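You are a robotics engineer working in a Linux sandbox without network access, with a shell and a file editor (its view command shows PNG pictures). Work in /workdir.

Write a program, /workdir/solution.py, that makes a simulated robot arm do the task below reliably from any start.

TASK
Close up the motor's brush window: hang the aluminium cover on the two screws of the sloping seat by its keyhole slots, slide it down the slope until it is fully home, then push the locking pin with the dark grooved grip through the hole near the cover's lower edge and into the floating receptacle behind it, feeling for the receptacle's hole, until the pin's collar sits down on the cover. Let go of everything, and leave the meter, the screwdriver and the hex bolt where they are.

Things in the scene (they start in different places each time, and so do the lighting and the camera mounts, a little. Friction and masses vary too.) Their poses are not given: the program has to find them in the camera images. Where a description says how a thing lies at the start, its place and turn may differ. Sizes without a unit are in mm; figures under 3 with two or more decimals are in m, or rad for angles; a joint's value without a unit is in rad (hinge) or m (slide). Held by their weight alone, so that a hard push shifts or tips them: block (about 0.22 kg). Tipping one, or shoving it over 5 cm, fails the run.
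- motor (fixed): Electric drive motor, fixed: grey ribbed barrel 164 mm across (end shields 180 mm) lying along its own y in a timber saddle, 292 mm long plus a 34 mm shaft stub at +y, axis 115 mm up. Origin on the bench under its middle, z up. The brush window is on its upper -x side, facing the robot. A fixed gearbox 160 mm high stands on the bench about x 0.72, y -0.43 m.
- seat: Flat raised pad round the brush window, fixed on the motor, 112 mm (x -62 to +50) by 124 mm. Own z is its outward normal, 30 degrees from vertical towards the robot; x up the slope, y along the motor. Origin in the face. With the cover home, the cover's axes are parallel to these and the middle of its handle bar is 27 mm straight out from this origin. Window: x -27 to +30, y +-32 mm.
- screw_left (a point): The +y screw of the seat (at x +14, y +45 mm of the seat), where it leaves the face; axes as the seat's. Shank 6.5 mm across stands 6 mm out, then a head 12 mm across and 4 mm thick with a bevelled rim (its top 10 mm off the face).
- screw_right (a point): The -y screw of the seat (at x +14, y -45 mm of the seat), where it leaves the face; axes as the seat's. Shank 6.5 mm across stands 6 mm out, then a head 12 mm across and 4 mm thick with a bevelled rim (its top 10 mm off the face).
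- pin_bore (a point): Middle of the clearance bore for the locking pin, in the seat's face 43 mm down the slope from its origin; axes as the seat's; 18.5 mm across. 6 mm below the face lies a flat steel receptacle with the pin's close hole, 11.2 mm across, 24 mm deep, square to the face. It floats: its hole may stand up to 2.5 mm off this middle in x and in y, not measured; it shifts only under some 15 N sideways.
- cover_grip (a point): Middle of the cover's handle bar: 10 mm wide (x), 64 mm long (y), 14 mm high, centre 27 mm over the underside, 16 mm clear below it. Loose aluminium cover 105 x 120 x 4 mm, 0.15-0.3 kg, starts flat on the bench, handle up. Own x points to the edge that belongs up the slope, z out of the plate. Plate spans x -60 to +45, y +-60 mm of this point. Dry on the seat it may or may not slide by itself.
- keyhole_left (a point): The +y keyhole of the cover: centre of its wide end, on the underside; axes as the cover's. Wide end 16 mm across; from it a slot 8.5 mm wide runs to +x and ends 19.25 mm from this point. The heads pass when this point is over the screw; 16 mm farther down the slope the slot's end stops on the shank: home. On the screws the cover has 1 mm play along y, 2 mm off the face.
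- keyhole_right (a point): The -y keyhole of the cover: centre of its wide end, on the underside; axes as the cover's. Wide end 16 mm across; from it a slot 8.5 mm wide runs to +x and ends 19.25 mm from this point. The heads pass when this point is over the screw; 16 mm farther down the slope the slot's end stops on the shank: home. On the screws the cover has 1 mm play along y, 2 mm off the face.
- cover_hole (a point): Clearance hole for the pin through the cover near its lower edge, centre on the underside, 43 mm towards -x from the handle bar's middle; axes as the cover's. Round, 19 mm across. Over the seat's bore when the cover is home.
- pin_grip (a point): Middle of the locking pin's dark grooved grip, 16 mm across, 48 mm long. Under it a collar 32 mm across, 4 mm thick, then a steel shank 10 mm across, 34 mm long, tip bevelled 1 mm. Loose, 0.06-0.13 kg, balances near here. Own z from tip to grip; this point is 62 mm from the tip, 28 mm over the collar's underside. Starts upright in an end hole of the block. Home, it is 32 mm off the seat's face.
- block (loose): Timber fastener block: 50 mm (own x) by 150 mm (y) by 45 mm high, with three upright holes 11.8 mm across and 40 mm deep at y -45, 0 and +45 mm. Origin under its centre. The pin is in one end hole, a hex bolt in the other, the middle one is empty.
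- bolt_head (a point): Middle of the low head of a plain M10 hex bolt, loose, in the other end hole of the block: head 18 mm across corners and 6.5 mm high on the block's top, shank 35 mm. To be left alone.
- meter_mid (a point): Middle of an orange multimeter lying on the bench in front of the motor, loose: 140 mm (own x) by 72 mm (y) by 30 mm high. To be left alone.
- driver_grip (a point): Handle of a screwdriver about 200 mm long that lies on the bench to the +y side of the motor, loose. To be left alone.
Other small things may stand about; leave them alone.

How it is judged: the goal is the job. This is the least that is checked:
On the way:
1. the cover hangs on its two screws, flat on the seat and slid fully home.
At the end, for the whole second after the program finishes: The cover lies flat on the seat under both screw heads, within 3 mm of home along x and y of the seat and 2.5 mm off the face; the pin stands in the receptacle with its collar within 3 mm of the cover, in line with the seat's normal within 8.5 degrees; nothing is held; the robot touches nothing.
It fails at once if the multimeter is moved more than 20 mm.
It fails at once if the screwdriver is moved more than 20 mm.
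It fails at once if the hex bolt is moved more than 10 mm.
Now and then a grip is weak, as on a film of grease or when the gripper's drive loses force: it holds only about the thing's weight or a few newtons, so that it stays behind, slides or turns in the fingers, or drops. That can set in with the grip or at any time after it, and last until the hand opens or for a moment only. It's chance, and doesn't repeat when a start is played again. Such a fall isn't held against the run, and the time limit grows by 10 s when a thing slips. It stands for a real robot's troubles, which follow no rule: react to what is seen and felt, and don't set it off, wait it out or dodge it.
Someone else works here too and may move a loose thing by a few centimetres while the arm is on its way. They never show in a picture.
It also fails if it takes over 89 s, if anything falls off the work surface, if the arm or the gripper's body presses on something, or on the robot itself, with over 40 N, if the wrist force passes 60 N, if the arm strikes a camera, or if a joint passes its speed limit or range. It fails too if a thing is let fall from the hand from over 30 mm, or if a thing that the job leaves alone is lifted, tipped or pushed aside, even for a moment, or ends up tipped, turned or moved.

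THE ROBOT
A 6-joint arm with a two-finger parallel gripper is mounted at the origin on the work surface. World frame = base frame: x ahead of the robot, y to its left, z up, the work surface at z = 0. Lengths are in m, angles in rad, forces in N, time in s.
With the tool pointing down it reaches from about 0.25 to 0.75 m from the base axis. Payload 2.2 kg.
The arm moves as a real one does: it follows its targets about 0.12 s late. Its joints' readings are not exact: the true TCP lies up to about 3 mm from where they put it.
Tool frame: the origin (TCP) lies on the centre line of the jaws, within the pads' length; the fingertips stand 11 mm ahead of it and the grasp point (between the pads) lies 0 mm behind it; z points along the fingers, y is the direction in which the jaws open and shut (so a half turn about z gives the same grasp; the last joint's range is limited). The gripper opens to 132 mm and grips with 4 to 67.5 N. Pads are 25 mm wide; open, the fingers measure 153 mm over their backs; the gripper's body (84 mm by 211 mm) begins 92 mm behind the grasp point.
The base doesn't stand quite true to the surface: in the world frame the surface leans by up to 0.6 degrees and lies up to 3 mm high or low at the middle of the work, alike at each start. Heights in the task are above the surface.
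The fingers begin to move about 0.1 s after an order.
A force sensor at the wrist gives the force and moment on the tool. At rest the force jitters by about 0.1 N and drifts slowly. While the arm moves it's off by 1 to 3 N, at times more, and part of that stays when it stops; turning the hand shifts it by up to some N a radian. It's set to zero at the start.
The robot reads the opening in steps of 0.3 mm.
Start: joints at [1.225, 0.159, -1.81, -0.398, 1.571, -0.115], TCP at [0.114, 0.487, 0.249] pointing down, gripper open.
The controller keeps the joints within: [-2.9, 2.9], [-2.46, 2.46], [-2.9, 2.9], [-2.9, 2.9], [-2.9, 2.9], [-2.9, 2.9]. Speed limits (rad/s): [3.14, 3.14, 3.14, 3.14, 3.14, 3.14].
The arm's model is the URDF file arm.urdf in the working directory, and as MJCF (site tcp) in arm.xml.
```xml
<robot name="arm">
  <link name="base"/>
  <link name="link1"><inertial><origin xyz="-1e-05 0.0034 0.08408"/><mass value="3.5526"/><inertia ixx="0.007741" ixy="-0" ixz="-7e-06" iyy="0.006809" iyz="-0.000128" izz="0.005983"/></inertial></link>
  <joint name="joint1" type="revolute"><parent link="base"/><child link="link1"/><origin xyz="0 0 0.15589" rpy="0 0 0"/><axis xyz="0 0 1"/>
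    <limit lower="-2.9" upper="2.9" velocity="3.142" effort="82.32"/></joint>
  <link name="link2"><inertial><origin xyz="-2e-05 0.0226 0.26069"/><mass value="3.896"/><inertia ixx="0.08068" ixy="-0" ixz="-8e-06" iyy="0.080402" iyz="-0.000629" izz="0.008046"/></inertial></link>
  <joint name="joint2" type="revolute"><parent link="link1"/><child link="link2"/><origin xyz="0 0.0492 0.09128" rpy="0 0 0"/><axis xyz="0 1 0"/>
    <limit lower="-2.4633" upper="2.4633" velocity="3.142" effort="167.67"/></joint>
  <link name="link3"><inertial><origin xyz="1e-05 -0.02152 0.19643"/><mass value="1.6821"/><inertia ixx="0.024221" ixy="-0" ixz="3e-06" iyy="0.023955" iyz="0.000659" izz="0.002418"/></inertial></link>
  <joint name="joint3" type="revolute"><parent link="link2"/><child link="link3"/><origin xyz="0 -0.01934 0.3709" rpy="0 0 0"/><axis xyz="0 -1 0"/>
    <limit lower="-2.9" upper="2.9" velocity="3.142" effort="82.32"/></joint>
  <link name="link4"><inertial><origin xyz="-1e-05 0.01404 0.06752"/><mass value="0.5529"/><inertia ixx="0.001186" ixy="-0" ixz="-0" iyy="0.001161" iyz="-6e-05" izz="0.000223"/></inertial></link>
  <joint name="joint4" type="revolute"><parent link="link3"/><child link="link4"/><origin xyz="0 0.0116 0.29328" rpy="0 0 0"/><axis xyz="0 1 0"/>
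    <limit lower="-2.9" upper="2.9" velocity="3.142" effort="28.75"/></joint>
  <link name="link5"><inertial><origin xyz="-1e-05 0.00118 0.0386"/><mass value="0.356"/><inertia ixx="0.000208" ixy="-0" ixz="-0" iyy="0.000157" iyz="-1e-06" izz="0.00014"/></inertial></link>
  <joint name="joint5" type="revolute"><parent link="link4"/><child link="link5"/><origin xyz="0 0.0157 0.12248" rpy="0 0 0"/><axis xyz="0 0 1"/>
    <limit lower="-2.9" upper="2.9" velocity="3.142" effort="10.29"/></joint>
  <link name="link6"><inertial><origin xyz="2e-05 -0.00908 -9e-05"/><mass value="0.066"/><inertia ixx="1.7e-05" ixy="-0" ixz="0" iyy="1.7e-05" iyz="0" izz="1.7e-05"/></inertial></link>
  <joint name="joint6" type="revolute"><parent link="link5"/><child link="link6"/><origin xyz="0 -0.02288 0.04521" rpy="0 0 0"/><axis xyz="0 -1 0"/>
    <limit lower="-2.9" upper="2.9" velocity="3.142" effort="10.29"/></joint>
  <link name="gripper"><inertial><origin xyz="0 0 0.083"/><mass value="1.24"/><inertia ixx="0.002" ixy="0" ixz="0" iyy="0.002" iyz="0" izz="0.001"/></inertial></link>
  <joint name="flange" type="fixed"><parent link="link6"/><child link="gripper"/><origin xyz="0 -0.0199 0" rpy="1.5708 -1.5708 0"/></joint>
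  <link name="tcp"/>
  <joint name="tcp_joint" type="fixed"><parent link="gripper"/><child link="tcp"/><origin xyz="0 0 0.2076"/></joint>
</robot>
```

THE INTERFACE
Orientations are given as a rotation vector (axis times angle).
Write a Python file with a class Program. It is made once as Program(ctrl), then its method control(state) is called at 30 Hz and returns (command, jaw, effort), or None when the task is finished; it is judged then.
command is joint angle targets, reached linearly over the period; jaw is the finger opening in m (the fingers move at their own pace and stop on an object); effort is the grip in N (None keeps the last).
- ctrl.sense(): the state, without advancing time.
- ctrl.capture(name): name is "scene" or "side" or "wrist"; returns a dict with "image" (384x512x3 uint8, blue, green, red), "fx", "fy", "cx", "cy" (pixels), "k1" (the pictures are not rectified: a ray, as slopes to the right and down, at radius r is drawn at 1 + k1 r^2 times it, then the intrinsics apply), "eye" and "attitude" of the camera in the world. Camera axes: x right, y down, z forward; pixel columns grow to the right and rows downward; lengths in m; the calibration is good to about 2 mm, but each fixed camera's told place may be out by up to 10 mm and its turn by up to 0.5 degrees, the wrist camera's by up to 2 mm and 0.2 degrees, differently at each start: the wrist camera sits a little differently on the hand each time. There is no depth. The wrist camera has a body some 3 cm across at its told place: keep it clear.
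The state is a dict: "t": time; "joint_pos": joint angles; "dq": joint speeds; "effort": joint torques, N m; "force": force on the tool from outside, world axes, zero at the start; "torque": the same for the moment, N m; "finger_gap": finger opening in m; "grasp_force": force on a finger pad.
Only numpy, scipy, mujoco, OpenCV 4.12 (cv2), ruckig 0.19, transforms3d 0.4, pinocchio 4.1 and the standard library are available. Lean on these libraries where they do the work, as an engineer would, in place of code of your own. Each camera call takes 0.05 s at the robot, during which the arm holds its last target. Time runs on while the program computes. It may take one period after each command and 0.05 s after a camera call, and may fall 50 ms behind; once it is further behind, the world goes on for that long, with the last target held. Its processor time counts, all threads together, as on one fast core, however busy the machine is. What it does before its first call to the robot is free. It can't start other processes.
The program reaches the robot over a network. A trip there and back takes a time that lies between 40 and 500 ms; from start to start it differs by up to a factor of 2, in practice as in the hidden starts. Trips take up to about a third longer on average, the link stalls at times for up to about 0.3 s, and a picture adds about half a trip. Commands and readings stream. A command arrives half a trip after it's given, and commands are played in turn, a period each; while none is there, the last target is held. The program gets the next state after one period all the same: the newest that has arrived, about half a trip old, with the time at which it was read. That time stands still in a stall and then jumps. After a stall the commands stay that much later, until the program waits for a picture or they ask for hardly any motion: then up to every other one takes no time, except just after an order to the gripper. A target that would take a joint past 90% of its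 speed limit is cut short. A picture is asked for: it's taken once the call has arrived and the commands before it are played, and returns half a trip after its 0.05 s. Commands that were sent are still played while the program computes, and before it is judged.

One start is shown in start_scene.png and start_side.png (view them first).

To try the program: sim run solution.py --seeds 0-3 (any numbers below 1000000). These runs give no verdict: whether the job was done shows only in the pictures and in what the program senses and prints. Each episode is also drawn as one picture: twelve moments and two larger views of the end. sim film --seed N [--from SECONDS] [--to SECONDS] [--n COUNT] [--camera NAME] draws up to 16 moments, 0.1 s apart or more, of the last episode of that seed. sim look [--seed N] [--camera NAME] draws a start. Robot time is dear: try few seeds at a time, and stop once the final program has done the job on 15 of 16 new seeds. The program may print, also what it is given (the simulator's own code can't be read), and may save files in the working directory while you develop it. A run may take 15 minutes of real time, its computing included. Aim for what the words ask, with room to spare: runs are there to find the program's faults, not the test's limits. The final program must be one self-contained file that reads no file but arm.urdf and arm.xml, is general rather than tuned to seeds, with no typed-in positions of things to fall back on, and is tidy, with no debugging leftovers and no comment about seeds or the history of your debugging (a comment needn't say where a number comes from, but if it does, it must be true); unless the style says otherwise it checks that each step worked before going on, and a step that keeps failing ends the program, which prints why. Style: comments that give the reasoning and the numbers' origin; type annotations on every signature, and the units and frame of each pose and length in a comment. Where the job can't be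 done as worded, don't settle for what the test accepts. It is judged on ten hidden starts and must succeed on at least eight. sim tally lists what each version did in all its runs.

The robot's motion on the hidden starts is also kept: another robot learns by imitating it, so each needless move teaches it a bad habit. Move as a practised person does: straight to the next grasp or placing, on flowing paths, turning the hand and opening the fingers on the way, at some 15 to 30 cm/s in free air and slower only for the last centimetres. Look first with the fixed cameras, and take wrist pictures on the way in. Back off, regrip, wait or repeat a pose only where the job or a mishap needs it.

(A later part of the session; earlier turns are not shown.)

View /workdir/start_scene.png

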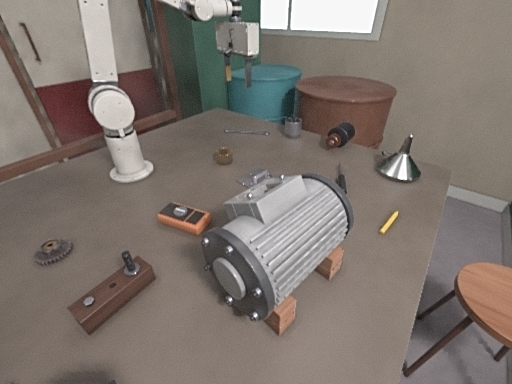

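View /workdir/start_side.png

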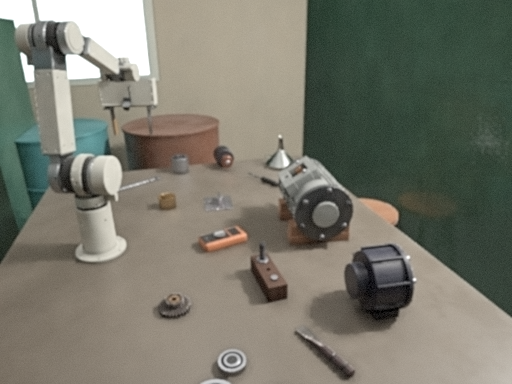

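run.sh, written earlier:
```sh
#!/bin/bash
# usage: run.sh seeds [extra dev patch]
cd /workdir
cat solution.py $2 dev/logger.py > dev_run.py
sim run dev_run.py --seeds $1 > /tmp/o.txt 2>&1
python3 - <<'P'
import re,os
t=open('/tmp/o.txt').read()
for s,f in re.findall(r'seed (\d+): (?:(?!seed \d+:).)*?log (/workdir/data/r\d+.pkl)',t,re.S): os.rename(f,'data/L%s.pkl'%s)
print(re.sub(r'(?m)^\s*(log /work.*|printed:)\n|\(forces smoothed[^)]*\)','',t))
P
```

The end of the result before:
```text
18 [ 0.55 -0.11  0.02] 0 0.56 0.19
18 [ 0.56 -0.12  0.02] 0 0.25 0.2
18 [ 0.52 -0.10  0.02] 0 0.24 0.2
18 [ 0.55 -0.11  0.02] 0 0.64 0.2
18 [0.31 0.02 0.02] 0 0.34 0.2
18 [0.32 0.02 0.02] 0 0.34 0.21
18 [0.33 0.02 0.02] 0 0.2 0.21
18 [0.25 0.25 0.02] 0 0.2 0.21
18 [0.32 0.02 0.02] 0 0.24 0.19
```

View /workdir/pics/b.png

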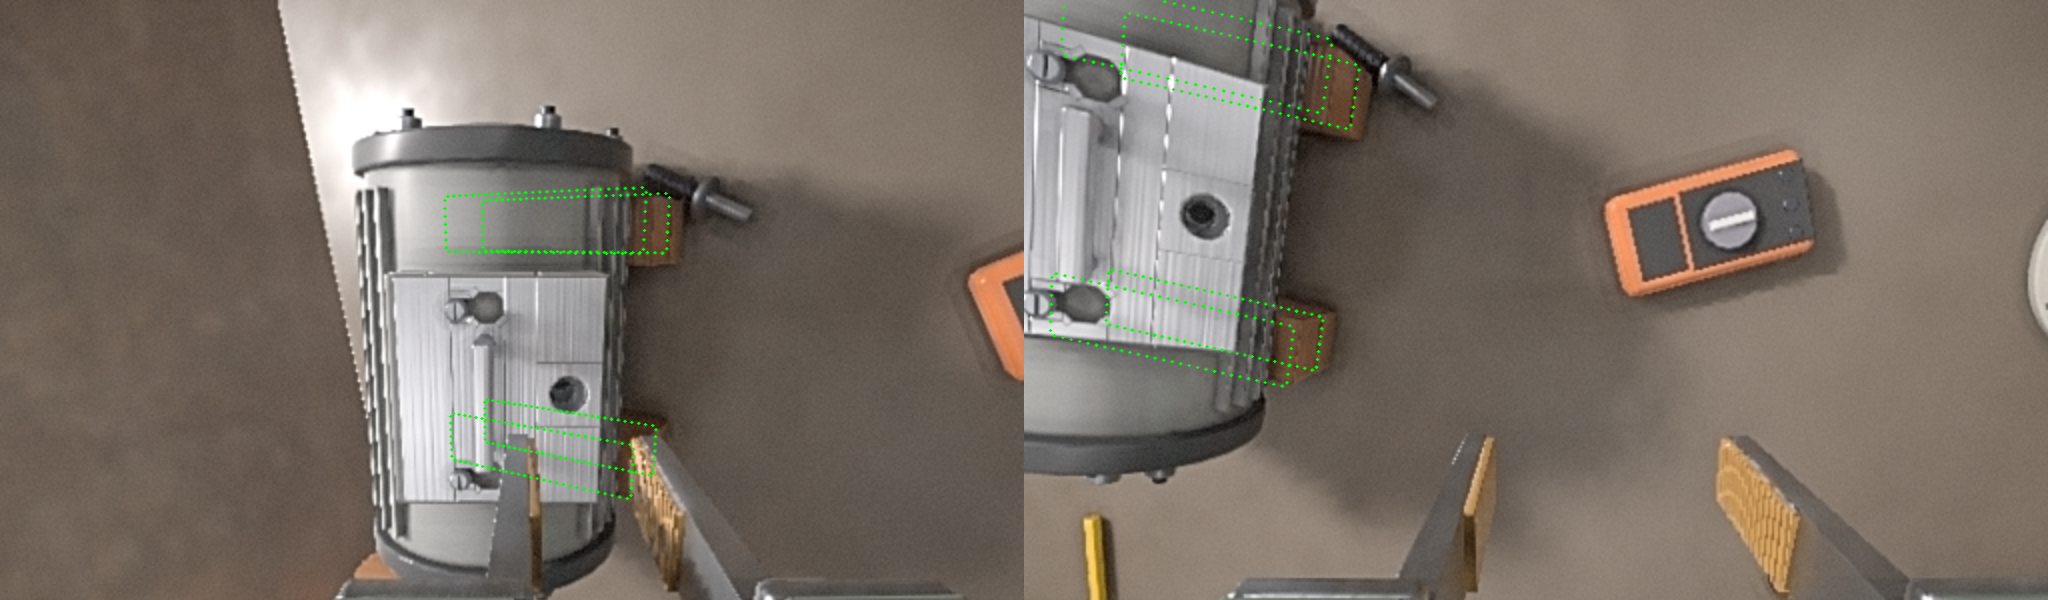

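```bash
cd /workdir && sed -n 1,480p solution.py
```

```bash
cd /workdir && sed -n 480,860p solution.py
```

```bash
cd /workdir && sed -n 860,1320p solution.py
```

```bash
cd /workdir && cat dev/run.sh dev/spy.py dev/fault.py dev/ed.py; sim tally
```

```text
"""Hang the cover on the motor's brush window and lock it with the pin.

The fixed cameras give rough poses. A wrist picture on each way in gives the fine pose, by fitting
the part's known edges. The held part and its goal are measured with the same camera, so the errors
of its mount and of the joint readings mostly cancel. The last millimetres are done by feel.

Units are m, rad, N and s, but for the shape helpers, which take mm like the drawing. A pose is a
4x4 matrix, in the world frame unless its comment says otherwise. The frames are:
  seat   as in the task: origin in the face, x up the slope, z out of the face.
  cover  axes as in the task, origin on the underside below the bar; at home it equals the seat's.
  pin    origin in the middle of the collar's underside, z from tip to grip.
  block  as in the task, turned so that the pin is at +y.
  tool   as in the task; the wrist camera sits on its +x side.
"""
from __future__ import annotations

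from collections.abc import Callable, Generator, Sequence
from typing import Any

import cv2
import mujoco
import numpy as np
import ruckig
from scipy.interpolate import BPoly
from scipy.spatial.transform import Rotation, Slerp

Array = np.ndarray
Vector = Sequence[float] | Array
Command = tuple[Array, float, float]  # joint targets (rad), jaw opening (m), grip (N)
Steps = Generator[Command, None, Any]  # a piece of the job: yields one command a period

MM = 1e-3
PERIOD = 1 / 30
OWN = np.eye(4)  # a part's own axes
HALF_TURN = np.diag([-1.0, -1.0, 1.0, 1.0])  # about z


class Mishap(Exception):
    """A step did not work; the text says what was seen or felt."""


# ------------------------------------------------------------------------------------- geometry

def pose(xyz: Vector = (0, 0, 0), rotvec: Vector = (0, 0, 0)) -> Array:
    """Pose from a position (m) and a rotation vector (rad)."""
    out = np.eye(4)
    out[:3, :3], out[:3, 3] = cv2.Rodrigues(np.array(rotvec, float))[0], xyz
    return out


def inv(frame: Array) -> Array:
    return np.linalg.inv(frame)


def apply(frame: Array, points: Vector) -> Array:
    """Points (m) given in `frame`, expressed in its parent."""
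    return np.asarray(points) @ frame[:3, :3].T + frame[:3, 3]


def turn_of(frame: Array) -> Array:
    """Rotation vector (rad) of a pose."""
    return Rotation.from_matrix(frame[:3, :3]).as_rotvec()


def planar(places: Array) -> Array:
    """Stack of poses from rows of x, y (m) and turn about z (rad)."""
    out = np.tile(np.eye(4), (len(places), 1, 1))
    cos, sin = np.cos(places[:, 2]), np.sin(places[:, 2])
    out[:, 0, 0], out[:, 0, 1], out[:, 1, 0], out[:, 1, 1] = cos, -sin, sin, cos
    out[:, :2, 3] = places[:, :2]
    return out


def grid(*axes: Vector) -> Array:
    """Every combination of the axes' values, one to a row."""
    return np.stack(np.meshgrid(*axes, indexing="ij"), -1).reshape(-1, len(axes)).astype(float)


def span(half: float, step: float) -> Array:
    """Values from -half to half, 0 among them."""
    count = round(half / step)
    return np.arange(-count, count + 1) * step


# An edge model has one row per sample, in the part's frame: point (m), unit tangent, the depth (m)
# of the wall that hangs below the edge on the right of the tangent (seen from +z), and which side
# is the brighter: 1 the left, -1 the right, 0 either.

def line(start: Vector, end: Vector, step: float, wall: float = 0.0) -> Array:
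    """Edge samples `step` apart on a straight line; arguments in mm."""
    along = np.subtract(end, start)
    count = max(1, round(np.linalg.norm(along) / step))
    points = start + np.outer((np.arange(count) + 0.5) / count, along)
    return np.c_[points * MM, np.tile([*along / np.linalg.norm(along), wall * MM, 0], (count, 1))]


def rect(x0: float, x1: float, half_y: float, z: float, step: float, wall: float = 0.0) -> Array:
    """Edge samples round a rectangle; arguments in mm."""
    corners = [(x0, -half_y, z), (x1, -half_y, z), (x1, half_y, z), (x0, half_y, z)]
    return np.vstack([line(corners[i - 1], corners[i], step, wall) for i in range(4)])


def arc(centre: Vector, radius: float, count: int, wall: float = 0.0,
        degrees: tuple[float, float] = (0, 360)) -> Array:
    """Edge samples on a circle about z; lengths in mm."""
    angle = np.radians(degrees[0] + (degrees[1] - degrees[0]) * (np.arange(count) + 0.5) / count)
    cos, sin, zero = np.cos(angle), np.sin(angle), np.zeros(count)
    return np.c_[(np.c_[cos, sin, zero] * radius + centre) * MM, -sin, cos, zero, zero + wall * MM, zero]


def hole(edges: Array) -> Array:
    """The same edges with the wall facing inwards."""
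    return edges * [1, 1, 1, -1, -1, -1, 1, 1]


def lit(edges: Array, sign: int = 1) -> Array:
    """The same edges, with the part known to be brighter (1) or darker (-1) than what lies beyond."""
    return np.c_[edges[:, :7], np.full(len(edges), sign)]


def moved(frame: Array, edges: Array) -> Array:
    """Edges given in `frame`, expressed in its parent."""
    return np.c_[apply(frame, edges[:, :3]), edges[:, 3:6] @ frame[:3, :3].T, edges[:, 6:]]


def box(x: Vector, y: Vector, z: Vector) -> Array:
    """Lattice of points (m) from coordinates in mm."""
    return grid(x, y, z) * MM


# ---------------------------------------------------------------------------------------- parts
# Sizes are the task's, but for those marked "measured", which were read from the cameras' pictures.

AXIS_HEIGHT = 115 * MM  # motor axis over the bench
# Seat in the motor's frame. Its 109 mm from the axis is measured.
SEAT_ON_MOTOR = pose((0, 0, AXIS_HEIGHT), (0, -np.pi / 6, 0)) @ pose((0, 0, 109 * MM))
BORE = np.array([-43, 0, 0]) * MM  # seat frame
PIN_ON_BLOCK = pose((0, 45 * MM, 45 * MM))  # block frame
GEARBOX = box((630, 810), (-520, -340), (0, 160))  # world; a generous box round its given place


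def motor_section(y: float) -> Array:
    """Frame (in the motor's) of its cross-section at y (mm), with z along the axis."""
    return pose((0, y * MM, AXIS_HEIGHT), (np.pi / 2, 0, 0))


# What the scene camera sees of the motor: hub and shields (their y and the hub's radius measured),
# the seat's box, and the run of the ribs.
MOTOR_EDGES = np.vstack([
    moved(motor_section(-142), arc((0, 0, 0), 38, 14)),
    moved(motor_section(-134), arc((0, 0, 0), 90, 18)),
    moved(motor_section(122), arc((0, 0, 0), 90, 5, degrees=(0, 100))),
    moved(SEAT_ON_MOTOR, rect(-62, 50, 62, 0, 22)),
    *[moved(SEAT_ON_MOTOR, line((x, -62, 0), (x, -62, -40), 20)) for x in (-62, 50)],
    *[line((82 * np.cos(a), -100, 115 + 82 * np.sin(a)), (82 * np.cos(a), 100, 115 + 82 * np.sin(a)), 70)
      for a in np.radians([15, 40, 65])]])
MOTOR_HULL = np.vstack([*[apply(motor_section(y), arc((0, 0, 0), 92, 16)[:, :3]) for y in (-146, 146)],
                        apply(SEAT_ON_MOTOR, box((-62, 50), (-62, 62), (0,)))])
SADDLE = box((-85, 85), (-115, 115), (0, 55))  # motor frame (measured)

# The seat's upper edge is left out: the ribs behind it look just the same. A screw head shows as
# the bright disc within its bevel.
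SEAT_EDGES = np.vstack([
    line((-62, -62, 0), (50, -62, 0), 5, 30), line((50, 62, 0), (-62, 62, 0), 5, 30),
    lit(line((-62, 62, 0), (-62, -62, 0), 6, 30)),
    lit(hole(rect(-27, 30, 32, 0, 3, wall=20))), lit(hole(arc((-43, 0, 0), 9.25, 24, wall=4))),
    *[lit(arc((14, y, 9.5), 5.3, 20)) for y in (-45, 45)]])

COVER_EDGES = np.vstack([
    rect(-60, 45, 60, 4, 4, wall=4), hole(arc((-43, 0, 4), 9.5, 20, wall=4)),
    *[hole(edges) for y in (-45, 45) for edges in (
        arc((-2, y, 4), 8.2, 12, wall=4, degrees=(45, 315)), line((7, y - 4.25, 4), (17, y - 4.25, 4), 3, 4),
        line((17.25, y - 4, 4), (17.25, y + 4, 4), 3, 4), line((17, y + 4.25, 4), (7, y + 4.25, 4), 3, 4))]])
COVER_PLATE = box((-60, -8, 45), (-60, 0, 60), (0, 4))
COVER_BAR = box((-5, 5), (-33, 33), (4, 34))

BLOCK_TOP = np.vstack([*[line((x, -72, 45), (x, 72, 45), 8) for x in (-25, 25)],
                       *[line((-22, y, 45), (22, y, 45), 2.5) for y in (-75, 75)],
                       lit(hole(arc((0, 0, 45), 5.9, 16)))])
BLOCK_FRAME = np.vstack([rect(-25, 25, 75, 45, 18), rect(-25, 25, 75, 0, 25),
                         *[line((x, y, 0), (x, y, 45), 22) for x in (-25, 25) for y in (-75, 75)]])

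PIN_BARRELS = ((5, -34, 0), (16, 0, 4), (8, 4, 52))  # shank, collar, grip: radius, from z, to z (mm)
# A fallen pin rests on its collar's rim and its grip's end, so the grip dips by atan(8 / 48). This is
# its pose in a level frame on the bench; its x is level and its y is up.
PIN_LYING = pose((0, 0, 16.4 * MM), (np.pi / 2 + np.arctan(8 / 48), 0, 0))
LYING_EDGES = moved(PIN_LYING, np.vstack([
    *[line((x, 0, low), (x, 0, high), 6) for r, low, high in ((5, -32, -2), (7.5, 6, 50)) for x in (-r, r)],
    *[line((-r, 0, z), (r, 0, z), 5) for r, z in ((5, -34), (15, 0), (15, 4), (7, 52))]]))
PIN_POINTS = np.vstack([box((-r, r), (-r, r), (z0, z1)) for r, z0, z1 in PIN_BARRELS])


def pin_edges(view: View, pin: Array, gripped: bool = False) -> Array:
    """Outline of the pin at `pin` in a view, less what it hides itself and what gripping fingers hide."""
    eye = view.eye_in(pin)
    across = np.array([-eye[1], eye[0], 0]) / max(np.hypot(eye[0], eye[1]), 1e-9)
    from_side = eye[2] < 0.8 * np.linalg.norm(eye)
    # Grooves and bevels make the collar and the grip look half a millimetre slimmer (measured).
    edges = [lit(arc((0, 0, 51.7), 7.5, 28, wall=0 if eye[2] < 0.052 else 48), -1), lit(arc((0, 0, 4), 7.5, 28), -1)]
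    if from_side or not gripped:  # past the fingertips, the collar's two rims can't be told apart
        edges.append(arc((0, 0, 3.5), 15.6, 40))
    for radius, low, high, shade in ((5, -33, 0, 0), (7.5, 4, 52, -1)):
        side = radius * across
        edges += [lit(line(side + (0, 0, low), side + (0, 0, high), 3), shade),
                  lit(line((0, 0, high) - side, (0, 0, low) - side, 3), shade)]
    if from_side:  # the lower rims show as well
        edges += [arc((0, 0, 0.5), 15.6, 24), arc((0, 0, -33.5), 4.5, 12)]
    edges = np.vstack(edges)
    sight = eye - edges[:, :3]
    sight /= np.linalg.norm(sight, axis=1, keepdims=True)
    ray = edges[:, None, :3] + sight[:, None] * np.arange(1, 90, 2)[:, None] * MM
    radial, z = np.hypot(ray[..., 0], ray[..., 1]) / MM, ray[..., 2] / MM
    hidden = [(radial < radius - 1.2) & (z > low) & (z < high) for radius, low, high in PIN_BARRELS]
    if gripped:
        x, y, z = np.moveaxis(apply(inv(view.tool) @ pin, ray) / MM, -1, 0)
        hidden.append((np.abs(x) < 14) & (np.abs(y) > 7.5) & (np.abs(y) < 21) & (z < 12.5))
    return edges[~np.any(hidden, axis=(0, 2))]


def finger_hulls(gap: float) -> list[Array]:
    """Corners (m, tool frame) of the two fingers at an opening of `gap` (m); the taper is measured."""
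    y = gap / 2 / MM
    finger = np.vstack([box((-13, 13), (y - 1, y + 10), (11,)), box((-15, 15), (y - 1, y + 16), (-92,))])
    return [finger, finger * (1, -1, 1)]


HAND_BODY = box((-42, 0, 42), np.linspace(-106, 106, 7), (-92, -140))  # tool frame
BODY_ROW = 283  # the hand fills the wrist picture below this row (measured)


# --------------------------------------------------------------------------------------- vision

def sample(image: Array, u: Array, v: Array) -> Array:
    """Image values at pixel columns u and rows v (2-D arrays); 0 outside."""
    if u.size == 0:
        return np.zeros(u.shape + image.shape[2:], image.dtype)
    return cv2.remap(image, np.ascontiguousarray(u, np.float32), np.ascontiguousarray(v, np.float32),
                     cv2.INTER_LINEAR)


class View:
    """One picture with its camera."""

    def __init__(self, shot: dict[str, Any]) -> None:
        self.pose = pose(shot["eye"], shot["attitude"])
        self.lens = tuple(float(shot[key]) for key in ("fx", "fy", "cx", "cy", "k1"))
        self.image = shot["image"].astype(np.float32)
        self.clear = np.ones(self.image.shape[:2], np.float32)  # 0 where a known thing is in the way
        self.clear[:3] = self.clear[-3:] = self.clear[:, :3] = self.clear[:, -3:] = 0
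        self.tool = np.eye(4)  # for a wrist picture: the tool's pose as it was taken
        self._fields: dict[float, Array] = {}

    def pixels(self, x: Array, y: Array, z: Array) -> tuple[Array, Array]:
        """Columns and rows of points (m) in the camera's frame."""
        fx, fy, cx, cy, k1 = self.lens
        z = np.maximum(z, 0.01)
        u, v = x / z, y / z
        gain = 1 + k1 * np.minimum(u * u + v * v, 2)  # capped, so points far outside don't fold back in
        return u * gain * fx + cx, v * gain * fy + cy

    def project(self, points: Array) -> Array:
        """Pixels of world points (m)."""
        return np.stack(self.pixels(*np.moveaxis(apply(inv(self.pose), points), -1, 0)), -1)

    def eye_in(self, frame: Array) -> Array:
        """The camera's position (m) in `frame`."""
        return apply(inv(frame), self.pose[:3, 3])

    def hide_pixels(self, hull: Array) -> None:
        """Ignore a convex polygon of the picture, and a rim of 3 pixels."""
        cv2.fillConvexPoly(self.clear, hull, 0)
        cv2.polylines(self.clear, [hull], True, 0, 5)
        self._fields.clear()

    def hide(self, points: Array) -> None:
        """Ignore what the convex hull of world points (m) covers."""
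        self.hide_pixels(cv2.convexHull(np.round(self.project(points)).astype(np.int32)))

    def shows(self, points: Array) -> Array:
        """Which world points (m) fall on the usable part of the picture."""
        return sample(self.clear, *self.project(points).T[:, None])[0] > 0.99

    def values(self, image: Array, points: Array, poses: Array) -> Array:
        """Mean of `image` over a part's points (m, its frame), for each of its poses."""
        rows, points = (inv(self.pose) @ poses).astype(np.float32), points.astype(np.float32)
        return sample(image, *self.pixels(*[rows[:, i, :3] @ points.T + rows[:, i, 3:] for i in range(3)])).mean(1)

    def tints(self) -> tuple[Array, Array, Array]:
        """Log of green, red/green and green/blue, less the bench's, which takes out the lighting."""
        logs = np.log(cv2.GaussianBlur(self.image, (0, 0), 0.8) + 4)
        tints = logs @ np.float32([[0, 1, 0], [0, -1, 1], [-1, 1, 0]]).T
        bench = box(np.arange(150, 800, 20), np.arange(-550, 550, 20), (0,))
        pixels = self.project(bench[self.shows(bench)])
        return cv2.split(tints - np.median(sample(tints, *pixels.T[:, None])[0], axis=0))

    def edge_field(self, blur: float) -> Array:
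        """Edge directions as doubled-angle vectors: blind to the sign and nearly to the contrast."""
        if blur not in self._fields:
            logs = np.log(cv2.GaussianBlur(self.image, (0, 0), 0.8) + 12)
            gx, gy = (cv2.Sobel(logs, -1, *order, scale=1 / 8) for order in ((1, 0), (0, 1)))
            mean = np.full((1, 3), 1 / 3, np.float32)
            xx, xy, yy = (cv2.transform(product, mean) for product in (gx * gx, gx * gy, gy * gy))
            weight = self.clear / (xx + yy + 0.025 ** 2)  # the floor keeps noise from counting
            self._fields[blur] = cv2.GaussianBlur(cv2.merge([(xx - yy) * weight, 2 * xy * weight]), (0, 0), blur)
        return self._fields[blur]

    def edge_match(self, edges: Array, poses: Array, blur: float) -> Array:
        """For each pose, how well the edges lie along the picture's: about 0 by chance, at most 1."""
        rows, edges = (inv(self.pose) @ poses).astype(np.float32), edges.astype(np.float32)
        x, y, z = (rows[:, i, :3] @ edges[:, :3].T + rows[:, i, 3:] for i in range(3))
        tx, ty, tz = (rows[:, i, :3] @ edges[:, 3:6].T for i in range(3))
        du, dv = tx * z - x * tz, ty * z - y * tz
        field = sample(self.edge_field(blur), *self.pixels(x, y, z))
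        along = field[..., 0] * (dv * dv - du * du) - field[..., 1] * 2 * du * dv
        return (along / (du * du + dv * dv + 1e-12)).mean(1)


def search(score: Callable[[Array, float], Array], places: Array, steps: Vector,
           keep: int = 24) -> tuple[Array, float]:
    """Best planar pose and its score: try all `places` (x, y, turn), then climb from the best few.

    `score` takes a stack of poses and a blur (pixels); `steps` are the climb's first (m, m, rad).
    """
    scores = np.concatenate([score(planar(part), 3.0) for part in np.array_split(places, len(places) // 1000 + 1)])
    places = places[np.argsort(-scores)[:keep]]
    moves = grid(*[(-1, 0, 1)] * 3) * steps
    for scale, blur in ((1, 3.0), (1, 3.0), (0.5, 1.2), (0.5, 1.2), (0.5, 1.2), (0.25, 1.2)):
        tried = places[:, None] + moves * scale
        scores = score(planar(tried.reshape(-1, 3)), blur).reshape(len(places), -1)
        places = tried[np.arange(len(places)), scores.argmax(1)]
    return planar(places)[scores.max(1).argmax()], float(scores.max())


def crisp(view: View, edges: Array, frame: Array) -> Array:
    """The edges of a part at `frame` whose wall is out of sight; a visible wall doubles an edge."""
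    sight = view.eye_in(frame) - edges[:, :3]
    facing = (np.cross(edges[:, 3:6], (0, 0, 1)) * sight).sum(1) / np.linalg.norm(sight, axis=1)
    return edges[facing * edges[:, 6] < 0.4 * MM]  # about half a pixel


def refine(view: View, edges: Array, start: Array, spread: Vector, axes: Array = OWN,
           nudge: Vector = (0, 0, 0)) -> tuple[Array, float]:
    """Fit a part's pose to the picture's edges; also gives the share of its samples that agree.

    `spread` says how far `start` may be off along (m) and about (rad) the `axes` (a pose in the
    part's frame). The fit sets out `nudge` (m, along those axes) away from `start`.
    """
    edges = crisp(view, edges, start)
    edges = edges[view.shows(apply(start, edges[:, :3]))]
    if len(edges) < 12:
        return start, 0.0
    spread, offset = np.asarray(spread), np.r_[nudge, 0, 0, 0] / spread  # offset: from `start`, in units of the spread
    before, after = start @ axes, inv(axes)

    def placed(offset: Array) -> Array:
        return before @ pose(offset[:3] * spread[:3], offset[3:] * spread[3:]) @ after

    def pixels(offset: Array, points: Array = edges[:, :3]) -> Array:
        return view.project(apply(placed(offset), points))

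    for reach in (3.5, 2.5, 2.0, 1.5):  # pixels searched to each side of the model's edge
        here = pixels(offset)
        tangent = pixels(offset, edges[:, :3] + 1e-4 * edges[:, 3:6]) - here
        tangent /= np.linalg.norm(tangent, axis=1, keepdims=True)
        normal = tangent[:, ::-1] * (1, -1)
        ticks = span(reach + 0.75, 0.25)
        profile = np.mean([sample(view.image, *np.moveaxis(
            (here + shift * tangent)[:, None] + ticks[:, None] * normal[:, None], -1, 0))
            for shift in (-1, 0, 1)], axis=0)
        change = profile[:, 4:] - profile[:, :-4]  # levels a pixel; the normal points to the left
        grey = change.mean(2)
        colour = 2 * np.linalg.norm(change - grey[..., None], axis=2)  # doubled: shadows have none
        slope = np.hypot(grey, colour) * (grey * edges[:, 7:] >= 0)
        ticks = ticks[2:-2]
        peak = (slope * np.exp(-0.5 * (ticks / reach) ** 2))[:, 1:-1].argmax(1) + 1
        height = slope[np.arange(len(peak)), peak]
        flank = np.maximum(slope - 0.6 * height[:, None], 0) * (np.abs(ticks - ticks[peak, None]) <= 1)
        found = (flank @ ticks) / (flank.sum(1) + 1e-9)
        trust = np.clip(height / 22, 0, 1) ** 2  # noise makes slopes of up to about 7
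        jacobian = np.stack([((pixels(offset + 1e-3 * unit) - here) * normal).sum(1) / 1e-3
                             for unit in np.eye(6)], 1)
        step = np.zeros(6)
        for _ in range(4):  # Cauchy weights; neighbouring samples err alike, so each counts as 1 pixel
            weight = trust / (1 + ((found - jacobian @ step) / (0.3 * reach)) ** 2)
            weighted = jacobian.T * weight
            step = np.linalg.solve(weighted @ jacobian + np.eye(6), weighted @ found - offset)
        offset = offset + step
    agree = (np.abs(found - jacobian @ step) < 0.7) & (height > 8)
    return placed(offset), float(agree.mean())


def bench_places(step: float, turns: Vector) -> Array:
    """Rows of x, y (m) and turn (rad, from `turns` in degrees) over the bench within the arm's reach."""
    places = grid(np.arange(0.1, 0.75, step), span(0.6, step), np.radians(turns))
    return places[np.abs(np.hypot(places[:, 0], places[:, 1]) - 0.52) < 0.25]


def spot_motor(view: View) -> tuple[Array, float]:
    """Rough pose of the motor, window towards the robot, from the scene camera; and its score."""
    places = grid(np.arange(0.45, 0.9, 0.012), span(0.25, 0.012), np.radians(span(36, 6)))
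    return search(lambda poses, blur: view.edge_match(MOTOR_EDGES, poses, blur), places, (0.004, 0.004, 0.03))


def spot_cover(view: View) -> tuple[Array, float]:
    """Rough pose of the cover, but for quarter turns: a square patch that is bluer than the bench."""
    _, red, yellow = view.tints()
    blue = np.clip(-(2 * red + yellow) / 0.2, -0.15, 1) * view.clear
    inside = box(np.linspace(-50, 35, 5), span(48, 24), (4,))
    around = rect(-74, 59, 76, 0, 24)[:, :3]
    return search(lambda poses, _: view.values(blue, inside, poses) - view.values(blue, around, poses),
                  bench_places(0.02, (-30, 0, 30)), (0.006, 0.006, 0.12))


def spot_block(view: View) -> tuple[Array, float]:
    """Rough pose of the block: a box redder and darker than the bench, with a thin dark upright."""
    light, red, yellow = view.tints()
    wood = (np.clip((red - 0.5 * np.maximum(yellow, 0)) / 0.08, 0, 1)  # not brass
            * np.clip(-light / 0.2, 0, 1) * np.clip((0.75 - red) / 0.2, 0, 1) * view.clear)  # not orange
    upright = np.clip(cv2.morphologyEx(light + red, cv2.MORPH_BLACKHAT, np.ones((1, 13))) / 0.5, 0, 1) * view.clear
    inside, around = box((-17, 0, 17), (-68, -22, 22, 68), (8, 40)), rect(-45, 45, 150, 22, 30)[:, :3]
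    grip = box((0,), (45,), np.arange(58, 91, 8))

    def body(poses: Array) -> Array:
        return view.values(wood, inside, poses) - view.values(wood, around, poses)

    def whole(poses: Array, _: float) -> Array:
        return body(poses) + view.edge_match(BLOCK_FRAME, poses, 1.2) + 0.6 * view.values(upright, grip, poses)

    places = bench_places(0.015, np.arange(-90, 90, 22.5))
    places = places[np.argsort(-body(planar(places)))[:400]]
    return search(whole, np.vstack([places, places + (0, 0, np.pi)]), (0.004, 0.007, 0.08), keep=40)


def spot_fallen_pin(view: View) -> Array:
    """Rough pose of a pin lying on the bench, from the wrist camera: its outline round a dark grip."""
    light, red, _ = view.tints()
    # The meter's dark face has edges enough to pass for a pin, so all within its orange rim is out.
    rims, _ = cv2.findContours(np.uint8((red > 0.3) & (light + red > 0.1)), cv2.RETR_EXTERNAL, cv2.CHAIN_APPROX_SIMPLE)
    for hull in map(cv2.convexHull, rims):
        if cv2.contourArea(hull) > 1000:
            view.hide_pixels(hull)
    dark = np.clip(cv2.morphologyEx(light, cv2.MORPH_BLACKHAT, np.ones((25, 25))) / 0.6, 0, 1) * view.clear
    left, grip, right = (apply(PIN_LYING, box(x, (0,), (14, 24, 34, 44))) for x in ((-13,), (-3, 3), (13,)))

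    def score(poses: Array, blur: float) -> Array:
        beside = np.maximum(view.values(dark, left, poses), view.values(dark, right, poses))
        return view.edge_match(LYING_EDGES, poses, blur / 2) + 0.6 * (view.values(dark, grip, poses) - beside)

    middles = bench_places(0.005, (0,))
    darkness = [view.values(dark, box((-3, 3), (-3, 3), (12,)), planar(part)) for part in np.array_split(middles, 4)]
    middles = middles[np.argsort(-np.concatenate(darkness))[:800]]
    places = (middles[:, None] + grid((0,), (0,), np.radians(np.arange(0, 360, 15)))).reshape(-1, 3)
    places[:, :2] -= planar(places)[:, :2, :3] @ grip.mean(0)
    return search(score, places, (0.002, 0.002, 0.08), keep=60)[0] @ PIN_LYING


def locate(view: View, edges: Array, guess: Array, reach: float, turns: Vector, spread: Vector,
           axes: Array = OWN) -> tuple[Array, float]:
    """Pose of a part that may be `reach` (m) and `turns` (degrees) from `guess`, and the agreement.

    The search is in the xy plane of `axes` (a pose in the part's frame); see `refine` for `spread`.
    """
    few, before, after = crisp(view, edges, guess)[::2], guess @ axes, inv(axes)
    shift, _ = search(lambda poses, blur: view.edge_match(few, before @ poses @ after, blur),
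                      grid(span(reach, 0.005), span(reach, 0.005), np.radians(turns)), (0.002, 0.002, 0.03))
    # Nearer and farther starts on the same line of sight get past an edge that is doubled by a bevel.
    sight = view.eye_in(before @ shift)
    nudge = 3 * MM * sight / np.linalg.norm(sight)
    fits = [refine(view, edges, before @ shift @ after, spread, axes, way * nudge) for way in (0, -1, 1)]
    return max(fits, key=lambda fit: fit[1])


def find_receptacle(view: View, seat: Array) -> tuple[Array, float]:
    """Offset (m, seat frame x, y) of the receptacle's hole from the bore's middle, and the match.

    The hole's rim hardly shows, but its floor is black. Seen from near the axis, the black patch is
    where the rim's circle (6 mm down) and the floor's (30 mm down) overlap.
    """
    eye = view.eye_in(seat) - BORE
    spots = grid(span(9 * MM, 0.5 * MM), span(9 * MM, 0.5 * MM))  # in the receptacle's face
```

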